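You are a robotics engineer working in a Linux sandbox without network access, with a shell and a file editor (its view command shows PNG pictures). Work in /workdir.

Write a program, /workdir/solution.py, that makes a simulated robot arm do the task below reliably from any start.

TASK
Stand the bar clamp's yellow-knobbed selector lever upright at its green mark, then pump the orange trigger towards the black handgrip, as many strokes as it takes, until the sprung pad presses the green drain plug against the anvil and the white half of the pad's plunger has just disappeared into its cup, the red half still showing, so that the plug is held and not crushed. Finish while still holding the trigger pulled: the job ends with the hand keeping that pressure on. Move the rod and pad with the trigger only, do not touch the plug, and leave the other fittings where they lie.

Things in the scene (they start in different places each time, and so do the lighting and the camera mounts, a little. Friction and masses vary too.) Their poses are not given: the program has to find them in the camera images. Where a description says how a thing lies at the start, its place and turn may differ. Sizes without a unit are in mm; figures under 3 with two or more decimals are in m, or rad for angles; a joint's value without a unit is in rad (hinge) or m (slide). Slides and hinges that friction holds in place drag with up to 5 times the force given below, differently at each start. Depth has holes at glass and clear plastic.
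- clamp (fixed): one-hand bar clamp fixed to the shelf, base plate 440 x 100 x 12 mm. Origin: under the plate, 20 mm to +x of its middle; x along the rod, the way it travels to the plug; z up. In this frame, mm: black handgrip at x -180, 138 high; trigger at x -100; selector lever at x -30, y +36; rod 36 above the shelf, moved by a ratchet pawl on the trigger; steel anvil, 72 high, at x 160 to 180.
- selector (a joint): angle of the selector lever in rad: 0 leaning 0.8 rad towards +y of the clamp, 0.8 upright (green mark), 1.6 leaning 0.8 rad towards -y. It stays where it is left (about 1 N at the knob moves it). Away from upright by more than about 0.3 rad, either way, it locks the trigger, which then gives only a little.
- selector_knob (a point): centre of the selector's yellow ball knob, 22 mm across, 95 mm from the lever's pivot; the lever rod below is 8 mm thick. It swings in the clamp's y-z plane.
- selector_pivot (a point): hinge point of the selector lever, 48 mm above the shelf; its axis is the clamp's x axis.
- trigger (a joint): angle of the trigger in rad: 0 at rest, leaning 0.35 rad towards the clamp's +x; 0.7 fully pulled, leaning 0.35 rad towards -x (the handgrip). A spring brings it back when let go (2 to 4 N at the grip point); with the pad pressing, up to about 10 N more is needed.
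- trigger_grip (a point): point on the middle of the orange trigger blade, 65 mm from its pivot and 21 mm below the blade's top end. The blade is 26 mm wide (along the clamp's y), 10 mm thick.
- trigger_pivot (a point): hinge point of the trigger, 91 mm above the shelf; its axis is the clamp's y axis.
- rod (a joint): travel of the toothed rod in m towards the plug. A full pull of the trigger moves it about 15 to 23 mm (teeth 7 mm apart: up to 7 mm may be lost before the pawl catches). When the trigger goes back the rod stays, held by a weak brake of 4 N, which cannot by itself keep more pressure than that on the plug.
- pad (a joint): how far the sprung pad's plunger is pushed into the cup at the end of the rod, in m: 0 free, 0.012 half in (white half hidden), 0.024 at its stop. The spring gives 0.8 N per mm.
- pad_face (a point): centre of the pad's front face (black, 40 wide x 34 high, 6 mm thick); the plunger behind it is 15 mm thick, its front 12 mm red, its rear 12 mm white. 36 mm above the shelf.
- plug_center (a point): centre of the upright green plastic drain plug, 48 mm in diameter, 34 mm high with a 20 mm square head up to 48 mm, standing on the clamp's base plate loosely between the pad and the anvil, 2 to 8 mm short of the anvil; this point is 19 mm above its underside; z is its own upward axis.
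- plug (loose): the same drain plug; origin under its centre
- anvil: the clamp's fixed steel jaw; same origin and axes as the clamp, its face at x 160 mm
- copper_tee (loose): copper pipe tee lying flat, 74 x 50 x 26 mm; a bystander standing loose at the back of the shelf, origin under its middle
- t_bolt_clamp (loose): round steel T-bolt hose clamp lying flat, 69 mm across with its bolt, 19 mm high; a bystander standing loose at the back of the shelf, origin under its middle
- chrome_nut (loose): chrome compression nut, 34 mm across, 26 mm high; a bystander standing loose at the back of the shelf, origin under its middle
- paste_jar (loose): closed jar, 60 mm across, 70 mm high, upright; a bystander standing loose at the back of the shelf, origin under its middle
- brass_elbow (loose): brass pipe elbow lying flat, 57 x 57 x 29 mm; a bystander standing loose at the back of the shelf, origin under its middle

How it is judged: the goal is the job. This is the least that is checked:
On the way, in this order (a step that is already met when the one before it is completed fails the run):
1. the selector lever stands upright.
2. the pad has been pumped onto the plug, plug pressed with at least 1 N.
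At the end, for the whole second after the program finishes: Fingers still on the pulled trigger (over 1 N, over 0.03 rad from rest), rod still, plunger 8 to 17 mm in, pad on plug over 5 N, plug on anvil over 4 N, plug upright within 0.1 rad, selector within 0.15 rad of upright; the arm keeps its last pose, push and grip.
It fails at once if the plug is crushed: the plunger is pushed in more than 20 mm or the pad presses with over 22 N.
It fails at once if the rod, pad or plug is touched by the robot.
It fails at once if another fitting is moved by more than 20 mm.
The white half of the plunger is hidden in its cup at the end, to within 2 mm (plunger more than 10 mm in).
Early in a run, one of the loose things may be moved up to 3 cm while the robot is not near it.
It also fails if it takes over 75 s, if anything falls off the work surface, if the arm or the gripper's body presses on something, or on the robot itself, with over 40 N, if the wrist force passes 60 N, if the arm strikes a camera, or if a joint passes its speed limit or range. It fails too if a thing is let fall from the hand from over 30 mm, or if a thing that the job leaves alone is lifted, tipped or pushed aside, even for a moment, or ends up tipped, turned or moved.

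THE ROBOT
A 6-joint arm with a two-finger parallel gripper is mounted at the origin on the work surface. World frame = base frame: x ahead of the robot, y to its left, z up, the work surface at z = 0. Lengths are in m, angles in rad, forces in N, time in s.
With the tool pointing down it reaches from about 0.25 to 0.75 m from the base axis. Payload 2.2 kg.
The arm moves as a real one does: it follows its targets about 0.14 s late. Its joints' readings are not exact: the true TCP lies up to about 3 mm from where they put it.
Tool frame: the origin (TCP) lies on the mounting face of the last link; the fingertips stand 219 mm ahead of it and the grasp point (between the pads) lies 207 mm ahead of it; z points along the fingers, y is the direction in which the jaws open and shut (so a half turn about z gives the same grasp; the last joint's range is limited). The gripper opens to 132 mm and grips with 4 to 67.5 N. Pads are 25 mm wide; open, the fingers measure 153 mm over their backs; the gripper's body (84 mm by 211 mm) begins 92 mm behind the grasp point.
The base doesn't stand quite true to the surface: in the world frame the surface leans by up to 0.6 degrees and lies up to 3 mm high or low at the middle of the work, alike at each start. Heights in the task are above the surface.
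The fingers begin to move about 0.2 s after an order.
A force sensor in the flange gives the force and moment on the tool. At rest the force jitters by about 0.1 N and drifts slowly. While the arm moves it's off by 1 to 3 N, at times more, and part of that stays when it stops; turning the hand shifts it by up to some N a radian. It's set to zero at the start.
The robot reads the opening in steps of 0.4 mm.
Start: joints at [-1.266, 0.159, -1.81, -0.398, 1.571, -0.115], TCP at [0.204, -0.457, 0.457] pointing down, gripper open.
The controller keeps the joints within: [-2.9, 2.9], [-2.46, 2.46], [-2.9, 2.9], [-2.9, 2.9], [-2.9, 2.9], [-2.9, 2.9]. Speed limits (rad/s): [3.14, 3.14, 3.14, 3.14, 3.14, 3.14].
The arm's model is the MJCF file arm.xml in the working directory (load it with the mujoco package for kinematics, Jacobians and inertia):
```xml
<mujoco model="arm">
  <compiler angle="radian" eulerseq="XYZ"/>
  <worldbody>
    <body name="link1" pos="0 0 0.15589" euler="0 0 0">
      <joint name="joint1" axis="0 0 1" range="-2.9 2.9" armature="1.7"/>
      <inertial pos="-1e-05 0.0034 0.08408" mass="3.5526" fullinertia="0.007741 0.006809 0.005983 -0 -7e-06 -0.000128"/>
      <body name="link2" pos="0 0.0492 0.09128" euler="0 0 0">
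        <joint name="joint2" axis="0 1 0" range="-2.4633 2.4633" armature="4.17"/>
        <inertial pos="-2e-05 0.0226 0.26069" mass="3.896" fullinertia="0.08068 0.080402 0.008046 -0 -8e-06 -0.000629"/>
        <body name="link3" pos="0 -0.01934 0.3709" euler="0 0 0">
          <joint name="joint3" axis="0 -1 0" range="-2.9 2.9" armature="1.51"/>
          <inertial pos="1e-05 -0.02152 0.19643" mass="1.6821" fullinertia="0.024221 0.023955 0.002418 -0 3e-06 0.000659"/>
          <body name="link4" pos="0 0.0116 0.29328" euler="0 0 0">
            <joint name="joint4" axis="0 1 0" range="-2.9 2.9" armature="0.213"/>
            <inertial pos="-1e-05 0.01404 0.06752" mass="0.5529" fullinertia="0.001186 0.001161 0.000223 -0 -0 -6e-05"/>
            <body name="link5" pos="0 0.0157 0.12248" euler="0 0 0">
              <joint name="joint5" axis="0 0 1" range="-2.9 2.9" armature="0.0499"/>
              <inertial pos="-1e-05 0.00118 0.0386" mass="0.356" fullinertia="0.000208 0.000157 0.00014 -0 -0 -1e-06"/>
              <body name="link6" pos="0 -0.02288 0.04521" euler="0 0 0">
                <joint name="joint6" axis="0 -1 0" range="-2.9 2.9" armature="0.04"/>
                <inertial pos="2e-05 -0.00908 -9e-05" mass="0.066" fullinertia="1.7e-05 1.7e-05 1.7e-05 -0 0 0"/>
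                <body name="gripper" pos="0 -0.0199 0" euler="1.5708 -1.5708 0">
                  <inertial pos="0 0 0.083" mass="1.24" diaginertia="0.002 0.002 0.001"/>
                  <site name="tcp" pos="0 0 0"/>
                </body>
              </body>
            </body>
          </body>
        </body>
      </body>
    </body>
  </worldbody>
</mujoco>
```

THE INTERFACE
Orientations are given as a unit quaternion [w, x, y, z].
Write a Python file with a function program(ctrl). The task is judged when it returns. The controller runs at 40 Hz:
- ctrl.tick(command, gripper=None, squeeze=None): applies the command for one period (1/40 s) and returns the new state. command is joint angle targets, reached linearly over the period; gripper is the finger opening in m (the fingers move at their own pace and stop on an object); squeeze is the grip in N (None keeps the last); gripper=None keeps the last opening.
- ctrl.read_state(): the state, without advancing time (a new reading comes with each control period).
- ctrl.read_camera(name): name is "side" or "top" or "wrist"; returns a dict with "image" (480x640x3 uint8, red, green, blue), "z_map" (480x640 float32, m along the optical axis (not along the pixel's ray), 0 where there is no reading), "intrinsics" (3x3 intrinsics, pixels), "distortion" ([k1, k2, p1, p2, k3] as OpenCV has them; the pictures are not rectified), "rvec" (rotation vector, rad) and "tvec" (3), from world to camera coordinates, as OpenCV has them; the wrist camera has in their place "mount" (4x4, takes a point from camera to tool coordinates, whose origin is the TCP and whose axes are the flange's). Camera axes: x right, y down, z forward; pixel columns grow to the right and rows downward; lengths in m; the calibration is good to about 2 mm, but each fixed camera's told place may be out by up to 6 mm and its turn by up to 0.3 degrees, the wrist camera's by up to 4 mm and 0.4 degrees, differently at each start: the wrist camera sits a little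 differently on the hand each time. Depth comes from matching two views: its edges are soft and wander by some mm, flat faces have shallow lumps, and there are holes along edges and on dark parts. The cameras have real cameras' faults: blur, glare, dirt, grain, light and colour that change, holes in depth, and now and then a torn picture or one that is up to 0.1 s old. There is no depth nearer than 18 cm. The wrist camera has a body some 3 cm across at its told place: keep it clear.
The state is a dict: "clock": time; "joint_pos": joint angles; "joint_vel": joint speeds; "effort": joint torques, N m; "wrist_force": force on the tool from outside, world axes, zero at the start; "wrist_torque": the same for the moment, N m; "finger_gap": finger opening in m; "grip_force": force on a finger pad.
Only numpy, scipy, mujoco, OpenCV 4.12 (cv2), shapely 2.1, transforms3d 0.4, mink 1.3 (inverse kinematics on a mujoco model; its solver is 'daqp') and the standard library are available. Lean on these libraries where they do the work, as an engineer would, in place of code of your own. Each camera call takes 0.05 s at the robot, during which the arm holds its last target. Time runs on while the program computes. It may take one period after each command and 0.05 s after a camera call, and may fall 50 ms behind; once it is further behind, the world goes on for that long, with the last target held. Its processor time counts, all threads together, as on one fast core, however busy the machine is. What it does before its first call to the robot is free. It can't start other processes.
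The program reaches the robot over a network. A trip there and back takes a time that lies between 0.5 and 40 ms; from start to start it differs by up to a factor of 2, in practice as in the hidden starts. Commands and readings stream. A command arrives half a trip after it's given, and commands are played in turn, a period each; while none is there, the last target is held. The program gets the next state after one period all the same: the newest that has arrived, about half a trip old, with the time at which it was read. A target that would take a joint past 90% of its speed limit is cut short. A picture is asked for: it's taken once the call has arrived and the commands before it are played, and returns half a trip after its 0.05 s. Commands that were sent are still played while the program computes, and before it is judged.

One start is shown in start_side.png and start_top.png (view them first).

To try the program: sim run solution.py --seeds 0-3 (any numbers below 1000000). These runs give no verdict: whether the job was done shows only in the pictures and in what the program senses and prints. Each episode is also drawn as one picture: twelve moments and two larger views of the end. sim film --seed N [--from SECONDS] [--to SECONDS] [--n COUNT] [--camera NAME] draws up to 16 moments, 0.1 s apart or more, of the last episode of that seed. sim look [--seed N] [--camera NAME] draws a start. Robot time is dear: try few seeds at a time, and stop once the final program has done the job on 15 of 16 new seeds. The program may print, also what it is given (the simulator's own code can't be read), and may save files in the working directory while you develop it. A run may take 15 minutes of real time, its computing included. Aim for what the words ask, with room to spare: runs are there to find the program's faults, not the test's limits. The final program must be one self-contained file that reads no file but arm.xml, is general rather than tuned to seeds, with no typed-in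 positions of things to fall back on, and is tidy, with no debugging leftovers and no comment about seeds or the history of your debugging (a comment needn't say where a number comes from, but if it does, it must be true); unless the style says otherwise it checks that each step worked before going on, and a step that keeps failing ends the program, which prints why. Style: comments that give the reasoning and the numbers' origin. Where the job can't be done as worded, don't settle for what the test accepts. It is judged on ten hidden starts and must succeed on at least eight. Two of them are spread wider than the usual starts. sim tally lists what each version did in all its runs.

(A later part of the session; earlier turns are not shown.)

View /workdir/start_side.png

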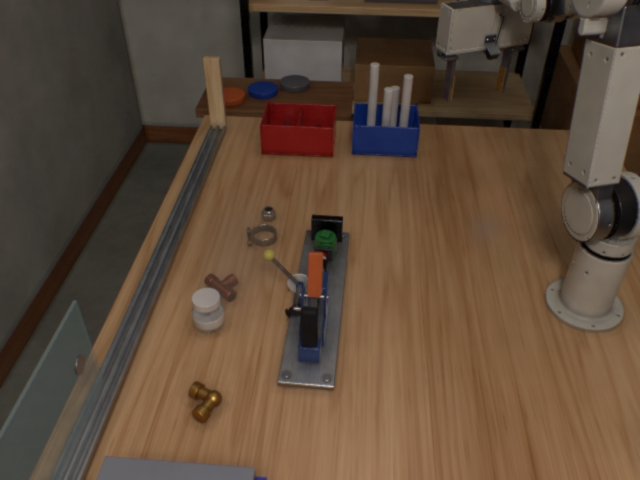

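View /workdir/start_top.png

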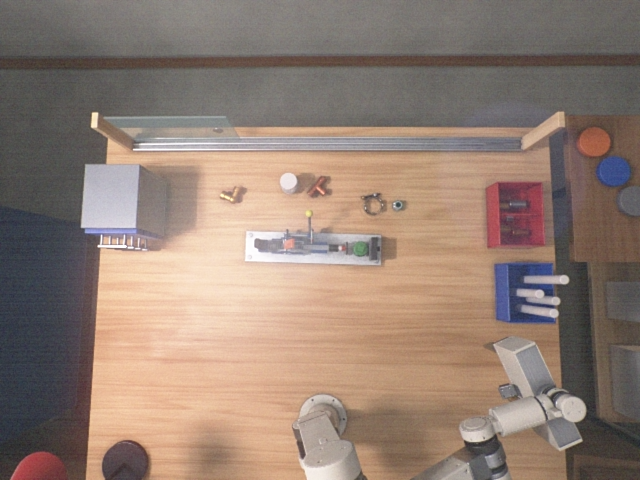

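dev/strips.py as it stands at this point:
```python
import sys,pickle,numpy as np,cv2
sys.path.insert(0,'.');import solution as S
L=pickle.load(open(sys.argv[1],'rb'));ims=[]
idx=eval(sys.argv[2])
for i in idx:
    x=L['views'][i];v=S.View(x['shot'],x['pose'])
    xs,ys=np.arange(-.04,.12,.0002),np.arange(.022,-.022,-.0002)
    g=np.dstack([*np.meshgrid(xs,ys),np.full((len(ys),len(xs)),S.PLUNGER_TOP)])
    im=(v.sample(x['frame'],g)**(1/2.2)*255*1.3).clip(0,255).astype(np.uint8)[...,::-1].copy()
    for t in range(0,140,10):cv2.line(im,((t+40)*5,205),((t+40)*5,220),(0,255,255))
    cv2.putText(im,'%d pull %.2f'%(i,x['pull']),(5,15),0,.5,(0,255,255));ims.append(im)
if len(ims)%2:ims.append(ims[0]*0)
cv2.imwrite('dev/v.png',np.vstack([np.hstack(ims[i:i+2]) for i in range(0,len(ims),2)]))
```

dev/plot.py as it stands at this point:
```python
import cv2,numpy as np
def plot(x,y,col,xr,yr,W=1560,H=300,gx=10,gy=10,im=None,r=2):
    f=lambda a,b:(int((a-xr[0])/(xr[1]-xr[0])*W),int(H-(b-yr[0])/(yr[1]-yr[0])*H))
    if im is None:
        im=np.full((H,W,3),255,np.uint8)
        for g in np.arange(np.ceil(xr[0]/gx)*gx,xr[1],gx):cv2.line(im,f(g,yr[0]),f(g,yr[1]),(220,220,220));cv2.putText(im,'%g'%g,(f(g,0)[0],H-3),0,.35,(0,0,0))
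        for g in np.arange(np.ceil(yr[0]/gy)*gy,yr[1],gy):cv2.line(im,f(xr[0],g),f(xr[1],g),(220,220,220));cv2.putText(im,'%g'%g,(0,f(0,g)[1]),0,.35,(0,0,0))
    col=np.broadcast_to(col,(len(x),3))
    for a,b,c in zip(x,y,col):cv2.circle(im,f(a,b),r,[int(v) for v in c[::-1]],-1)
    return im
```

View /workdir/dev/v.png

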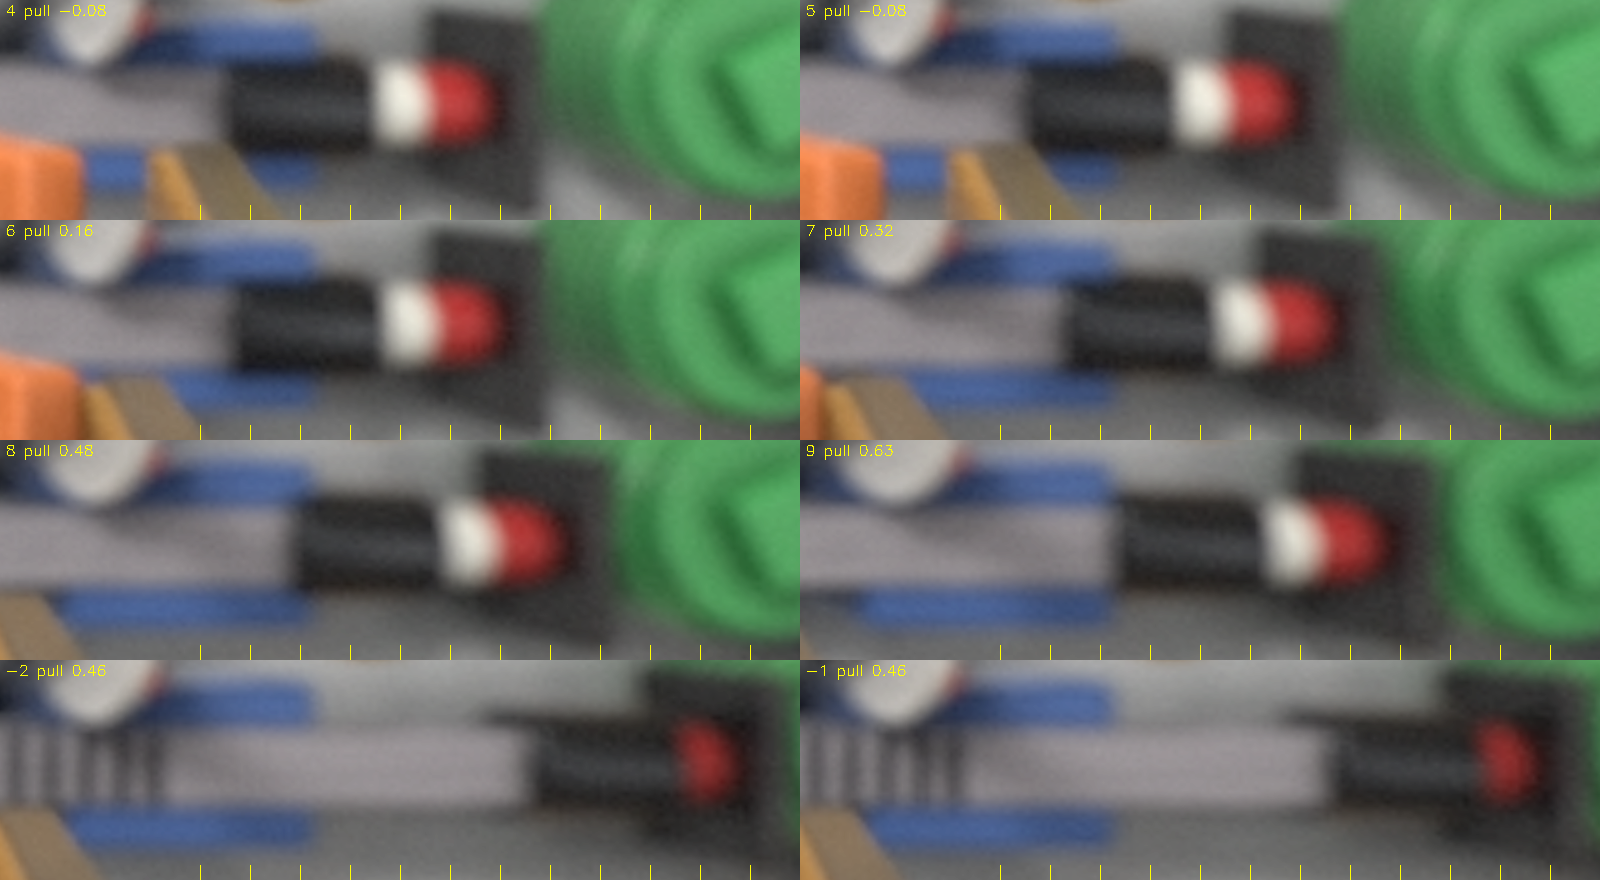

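```bash
cd /workdir; sim run solution.py --seeds 100-107
```

```text
seed 100: ran (21.48 s, 0.3 s of it while the program computed)
  peaks (forces smoothed over 0.04 s; joint_speed as a share of its limit): {'wrist_N': 17.56, 'joint_speed': 0.37}
  printed:
    selector -0.001 rad from upright
    stopped: the plunger's red half is not showing
seed 101: ran (14.9 s, 0.17 s of it while the program computed)
  peaks (forces smoothed over 0.04 s; joint_speed as a share of its limit): {'wrist_N': 15.77, 'joint_speed': 0.36}
  printed:
    selector +0.006 rad from upright
    stopped: cup and free plunger measure 50 mm
seed 102: ran (30.81 s, 0.11 s of it while the program computed)
  peaks (forces smoothed over 0.04 s; joint_speed as a share of its limit): {'wrist_N': 16.19, 'joint_speed': 0.37}
  printed:
    selector +0.010 rad from upright
    plunger 12.4 mm in, trigger at 0.41 rad with 11.7 N
    done: the plug is held and the trigger is still pulled
seed 103: ran (35.02 s, 0.24 s of it while the program computed)
  peaks (forces smoothed over 0.04 s; joint_speed as a share of its limit): {'wrist_N': 12.63, 'joint_speed': 0.37}
  printed:
    selector +0.009 rad from upright
    plunger 12.9 mm in, trigger at 0.45 rad with 11.4 N
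    done: the plug is held and the trigger is still pulled
seed 104: ran (19.71 s, 0.18 s of it while the program computed)
  peaks (forces smoothed over 0.04 s; joint_speed as a share of its limit): {'wrist_N': 15.2, 'joint_speed': 0.37}
  printed:
    selector +0.031 rad from upright
    stopped: the plunger's red half is not showing
seed 105: ran (36.46 s, 0.19 s of it while the program computed)
  peaks (forces smoothed over 0.04 s; joint_speed as a share of its limit): {'wrist_N': 15.5, 'joint_speed': 0.37}
  printed:
    selector +0.022 rad from upright
    plunger 12.3 mm in, trigger at 0.39 rad with 11.7 N
    done: the plug is held and the trigger is still pulled
seed 106: ran (40.99 s, 0.18 s of it while the program computed)
  peaks (forces smoothed over 0.04 s; joint_speed as a share of its limit): {'wrist_N': 16.52, 'joint_speed': 0.37}
  printed:
    selector -0.006 rad from upright
    plunger 12.5 mm in, trigger at 0.47 rad with 11.7 N
    done: the plug is held and the trigger is still pulled
seed 107: ran (31.6 s, 0.29 s of it while the program computed)
  peaks (forces smoothed over 0.04 s; joint_speed as a share of its limit): {'wrist_N': 14.91, 'joint_speed': 0.37}
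  printed:
    selector +0.003 rad from upright
    plunger 12.4 mm in, trigger at 0.46 rad with 12.4 N
    done: the plug is held and the trigger is still pulled
seed 100 drawn, picture: /workdir/pics/film_18_100.png
seed 101 drawn, picture: /workdir/pics/film_18_101.png
seed 102 drawn, picture: /workdir/pics/film_18_102.png
seed 103 drawn, picture: /workdir/pics/film_18_103.png
seed 104 drawn, picture: /workdir/pics/film_18_104.png
seed 105 drawn, picture: /workdir/pics/film_18_105.png
seed 106 drawn, picture: /workdir/pics/film_18_106.png
seed 107 drawn, picture: /workdir/pics/film_18_107.png
8 run
```

```bash
cd /workdir; dev/mk.sh; sim run dev/rec.py --seeds 100,101,104 | tee dev/out.txt; i=0; for f in $(grep -o '/workdir/dev/log_[0-9]*.pkl' dev/out.txt); do python dev/strips.py $f "[4,-3,-2,-1]"; cp dev/v.png dev/s$i.png; i=$((i+1)); done; python -c "
import cv2,numpy as np
cv2.imwrite('dev/v.png',np.vstack([cv2.imread('dev/s%d.png'%i) for i in range(3)]))"
```

View /workdir/dev/v.png

```text
seed 100: ran (21.34 s, 0.16 s of it while the program computed)
  peaks (forces smoothed over 0.04 s; joint_speed as a share of its limit): {'wrist_N': 15.71, 'joint_speed': 0.37}
  printed:
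    lean 0.62 shift 4.4 gap 20.9 t 7.7 True
    selector -0.012 rad from upright
      (failure raised: the plunger's red half is not showing)
      (failure raised: the plunger's red half is not showing)
      (failure raised: the plunger's red half is not showing)
      (failure raised: the plunger's red half is not showing)
      (failure raised: the plunger's red half is not showing)
    stopped: the plunger's red half is not showing
    -0.08:2.0/0.0/0.0 0.16:3.7/-0.0/2.5 0.32:9.6/-0.2/3.2 0.48:15.2/-0.5/2.5
    origin [ 0.528 -0.02   0.001] yaw -93.0 free [51.4 51.5 51.7 52.1] seated None
    /workdir/dev/log_218420723423.pkl
seed 101: ran (14.81 s, 0.08 s of it while the program computed)
  peaks (forces smoothed over 0.04 s; joint_speed as a share of its limit): {'wrist_N': 15.77, 'joint_speed': 0.36}
  printed:
    lean 0.68 shift 0.0 gap 20.9 t 5.4 True
    selector +0.006 rad from upright
      (failure raised: cup and free plunger measure 50 mm)
    stopped: cup and free plunger measure 50 mm
    
    origin [ 0.507 -0.137  0.001] yaw -127.0 free [] seated None
    /workdir/dev/log_218403988217.pkl
seed 104: ran (19.71 s, 0.18 s of it while the program computed)
  peaks (forces smoothed over 0.04 s; joint_speed as a share of its limit): {'wrist_N': 15.24, 'joint_speed': 0.37}
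  printed:
    lean 0.58 shift 3.1 gap 20.9 t 7.8 True
    selector +0.031 rad from upright
      (failure raised: the plunger's red half is not showing)
      (failure raised: the plunger's red half is not showing)
      (failure raised: the plunger's red half is not showing)
      (failure raised: the plunger's red half is not showing)
      (failure raised: the plunger's red half is not showing)
    stopped: the plunger's red half is not showing
    -0.08:24.1/0.0/0.0 0.16:26.4/0.1/2.0
    origin [ 0.602 -0.066 -0.   ] yaw -130.0 free [50.6 50.4] seated None
    /workdir/dev/log_218415637802.pkl
seed 100 drawn, picture: /workdir/pics/film_21_100.png
seed 101 drawn, picture: /workdir/pics/film_21_101.png
seed 104 drawn, picture: /workdir/pics/film_21_104.png
3 run
```

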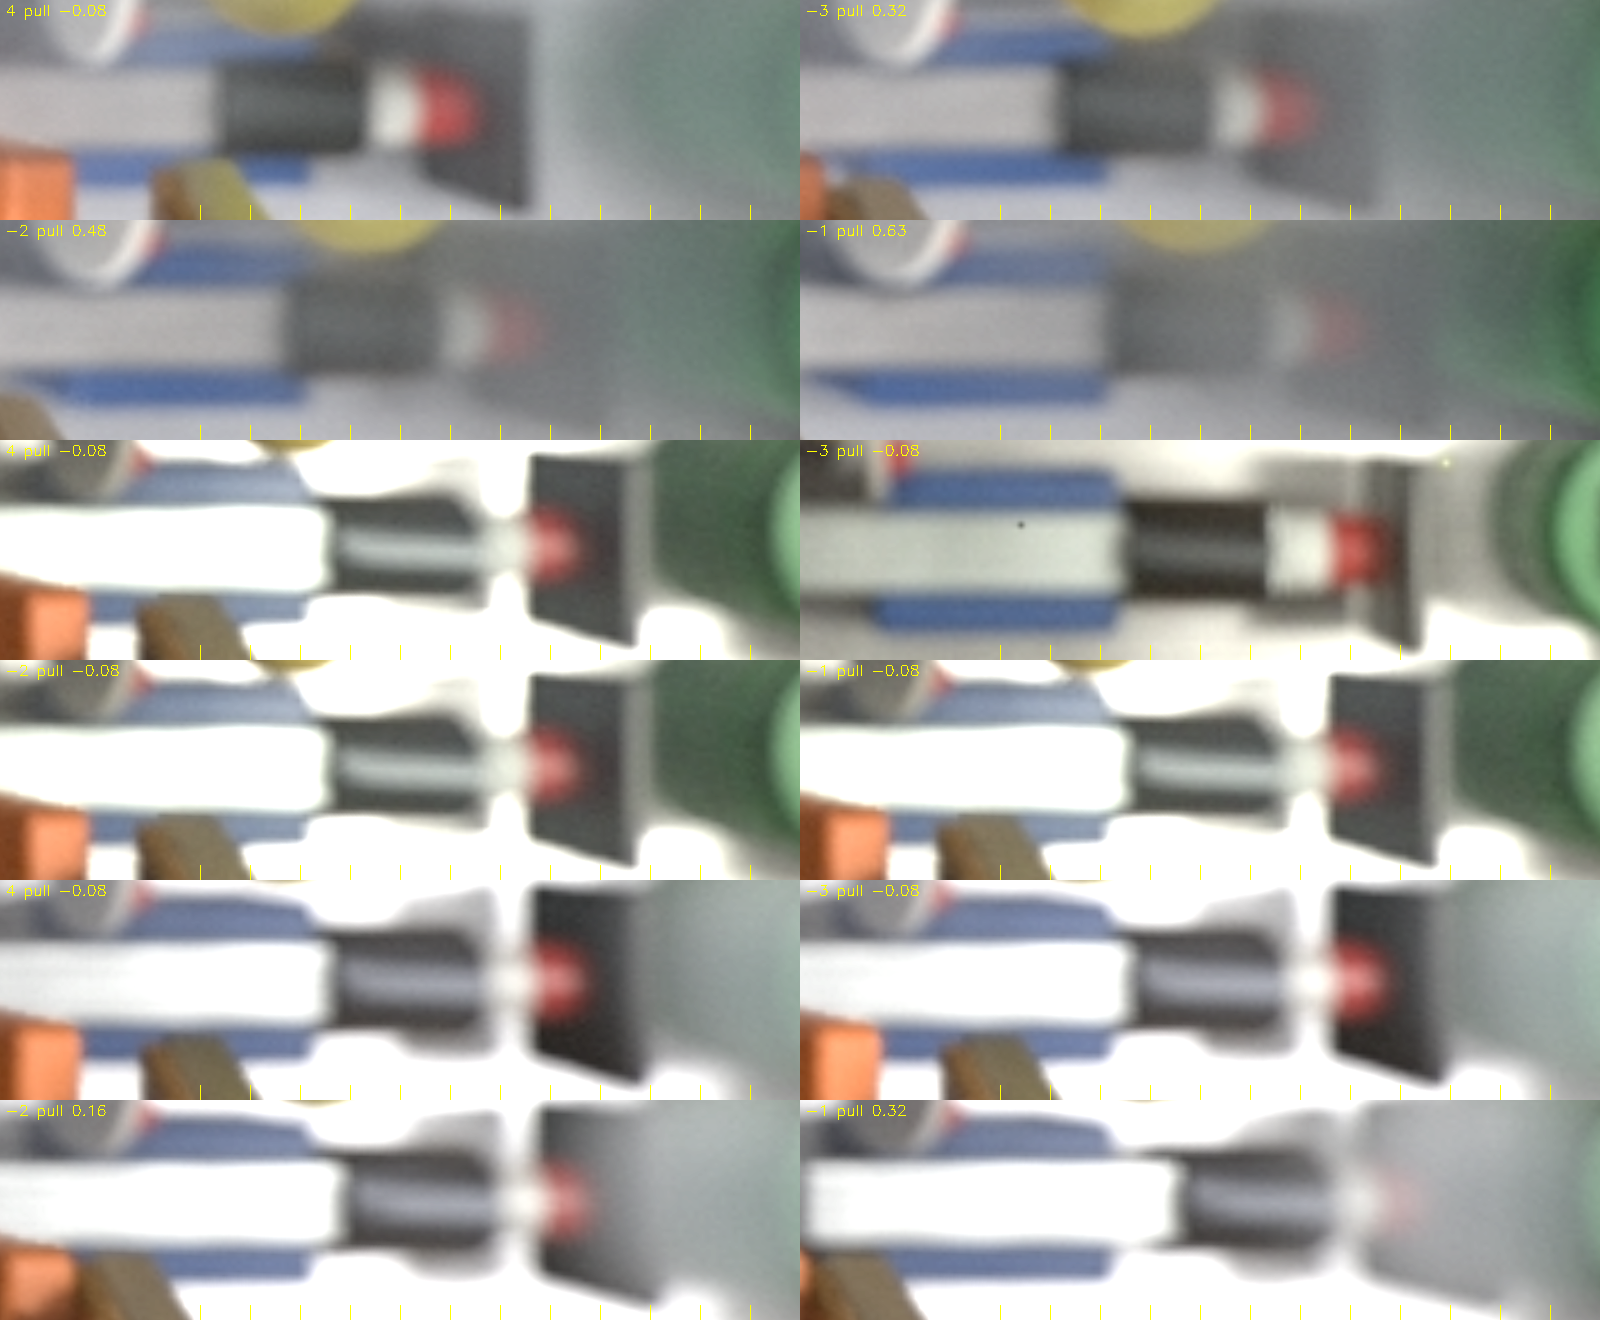

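```bash
cd /workdir; python - <<'E'
import pickle,cv2,numpy as np,re
rows=[]
for f in re.findall(r'/workdir/dev/log_\d+.pkl',open('dev/out.txt').read()):
    V=pickle.load(open(f,'rb'))['views']
    z=V[4]['shot']['z_map'];h=cv2.applyColorMap(np.clip((z-.2)/.25*255,0,255).astype(np.uint8),cv2.COLORMAP_JET);h[z==0]=0
    rows.append(np.hstack([V[1]['shot']['image'][...,::-1],V[4]['shot']['image'][...,::-1],h]))
cv2.imwrite('dev/v.png',np.vstack(rows))
E
```

View /workdir/dev/v.png

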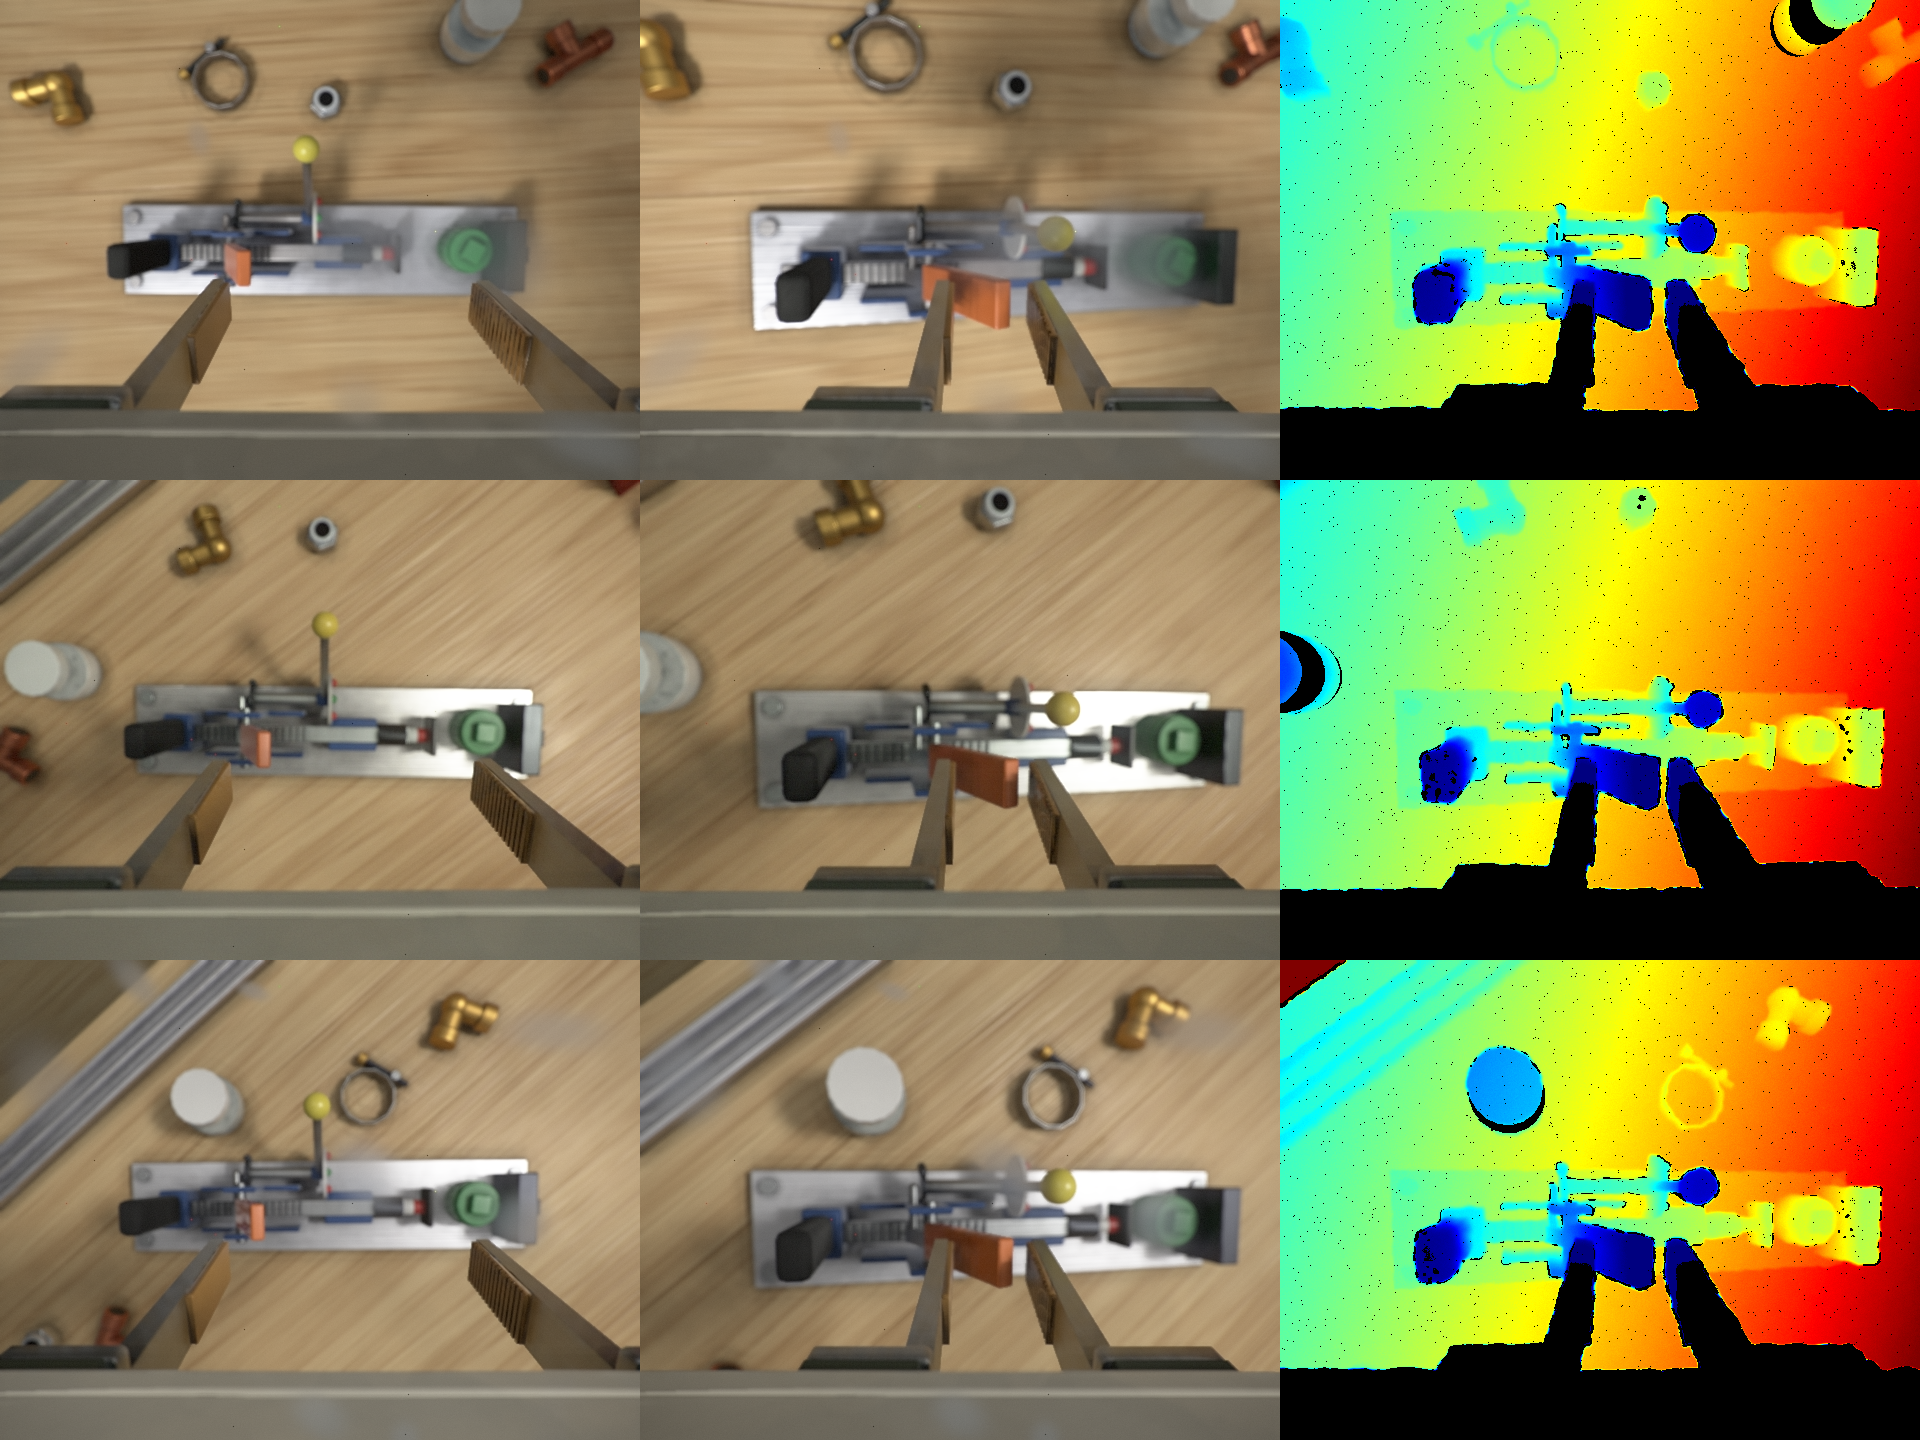

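```bash
cd /workdir; cat > dev/dp.py <<'E'
import sys;sys.path.insert(0,'.')
import pickle,glob,cv2,numpy as np,solution as S
from plot import plot
ims=[]
L1=pickle.load(open('dev/log_1.pkl','rb'))['views']
vs=[pickle.load(open(f,'rb'))['views'][4] for f in sorted(glob.glob('dev/log_2*.pkl'))][:6]+[L1[19],L1[26]]
for x in vs:
    v=S.View(x['shot'],x['pose']);P=S.apply(np.linalg.inv(x['frame']),v.cloud())
    m=(abs(P[...,1])<.004)&(P[...,2]<.08)
    p=P[m]*1e3;im=plot(p[:,0],p[:,2],v.image[m]*.8,(-20,180),(28,62),H=220,gx=10,gy=5)
    try:
        r=S.RodProfile(v,x['frame']);f=r.pad_back();c=r.cup_back(f)
        for e in(f,c):cv2.line(im,(int((e*1e3+20)*7.8),0),(int((e*1e3+20)*7.8),220),(0,0,255))
    except S.Failure:pass
    ims.append(im)
cv2.imwrite('dev/v.png',np.vstack(ims))
E
python dev/dp.py
```

View /workdir/dev/v.png

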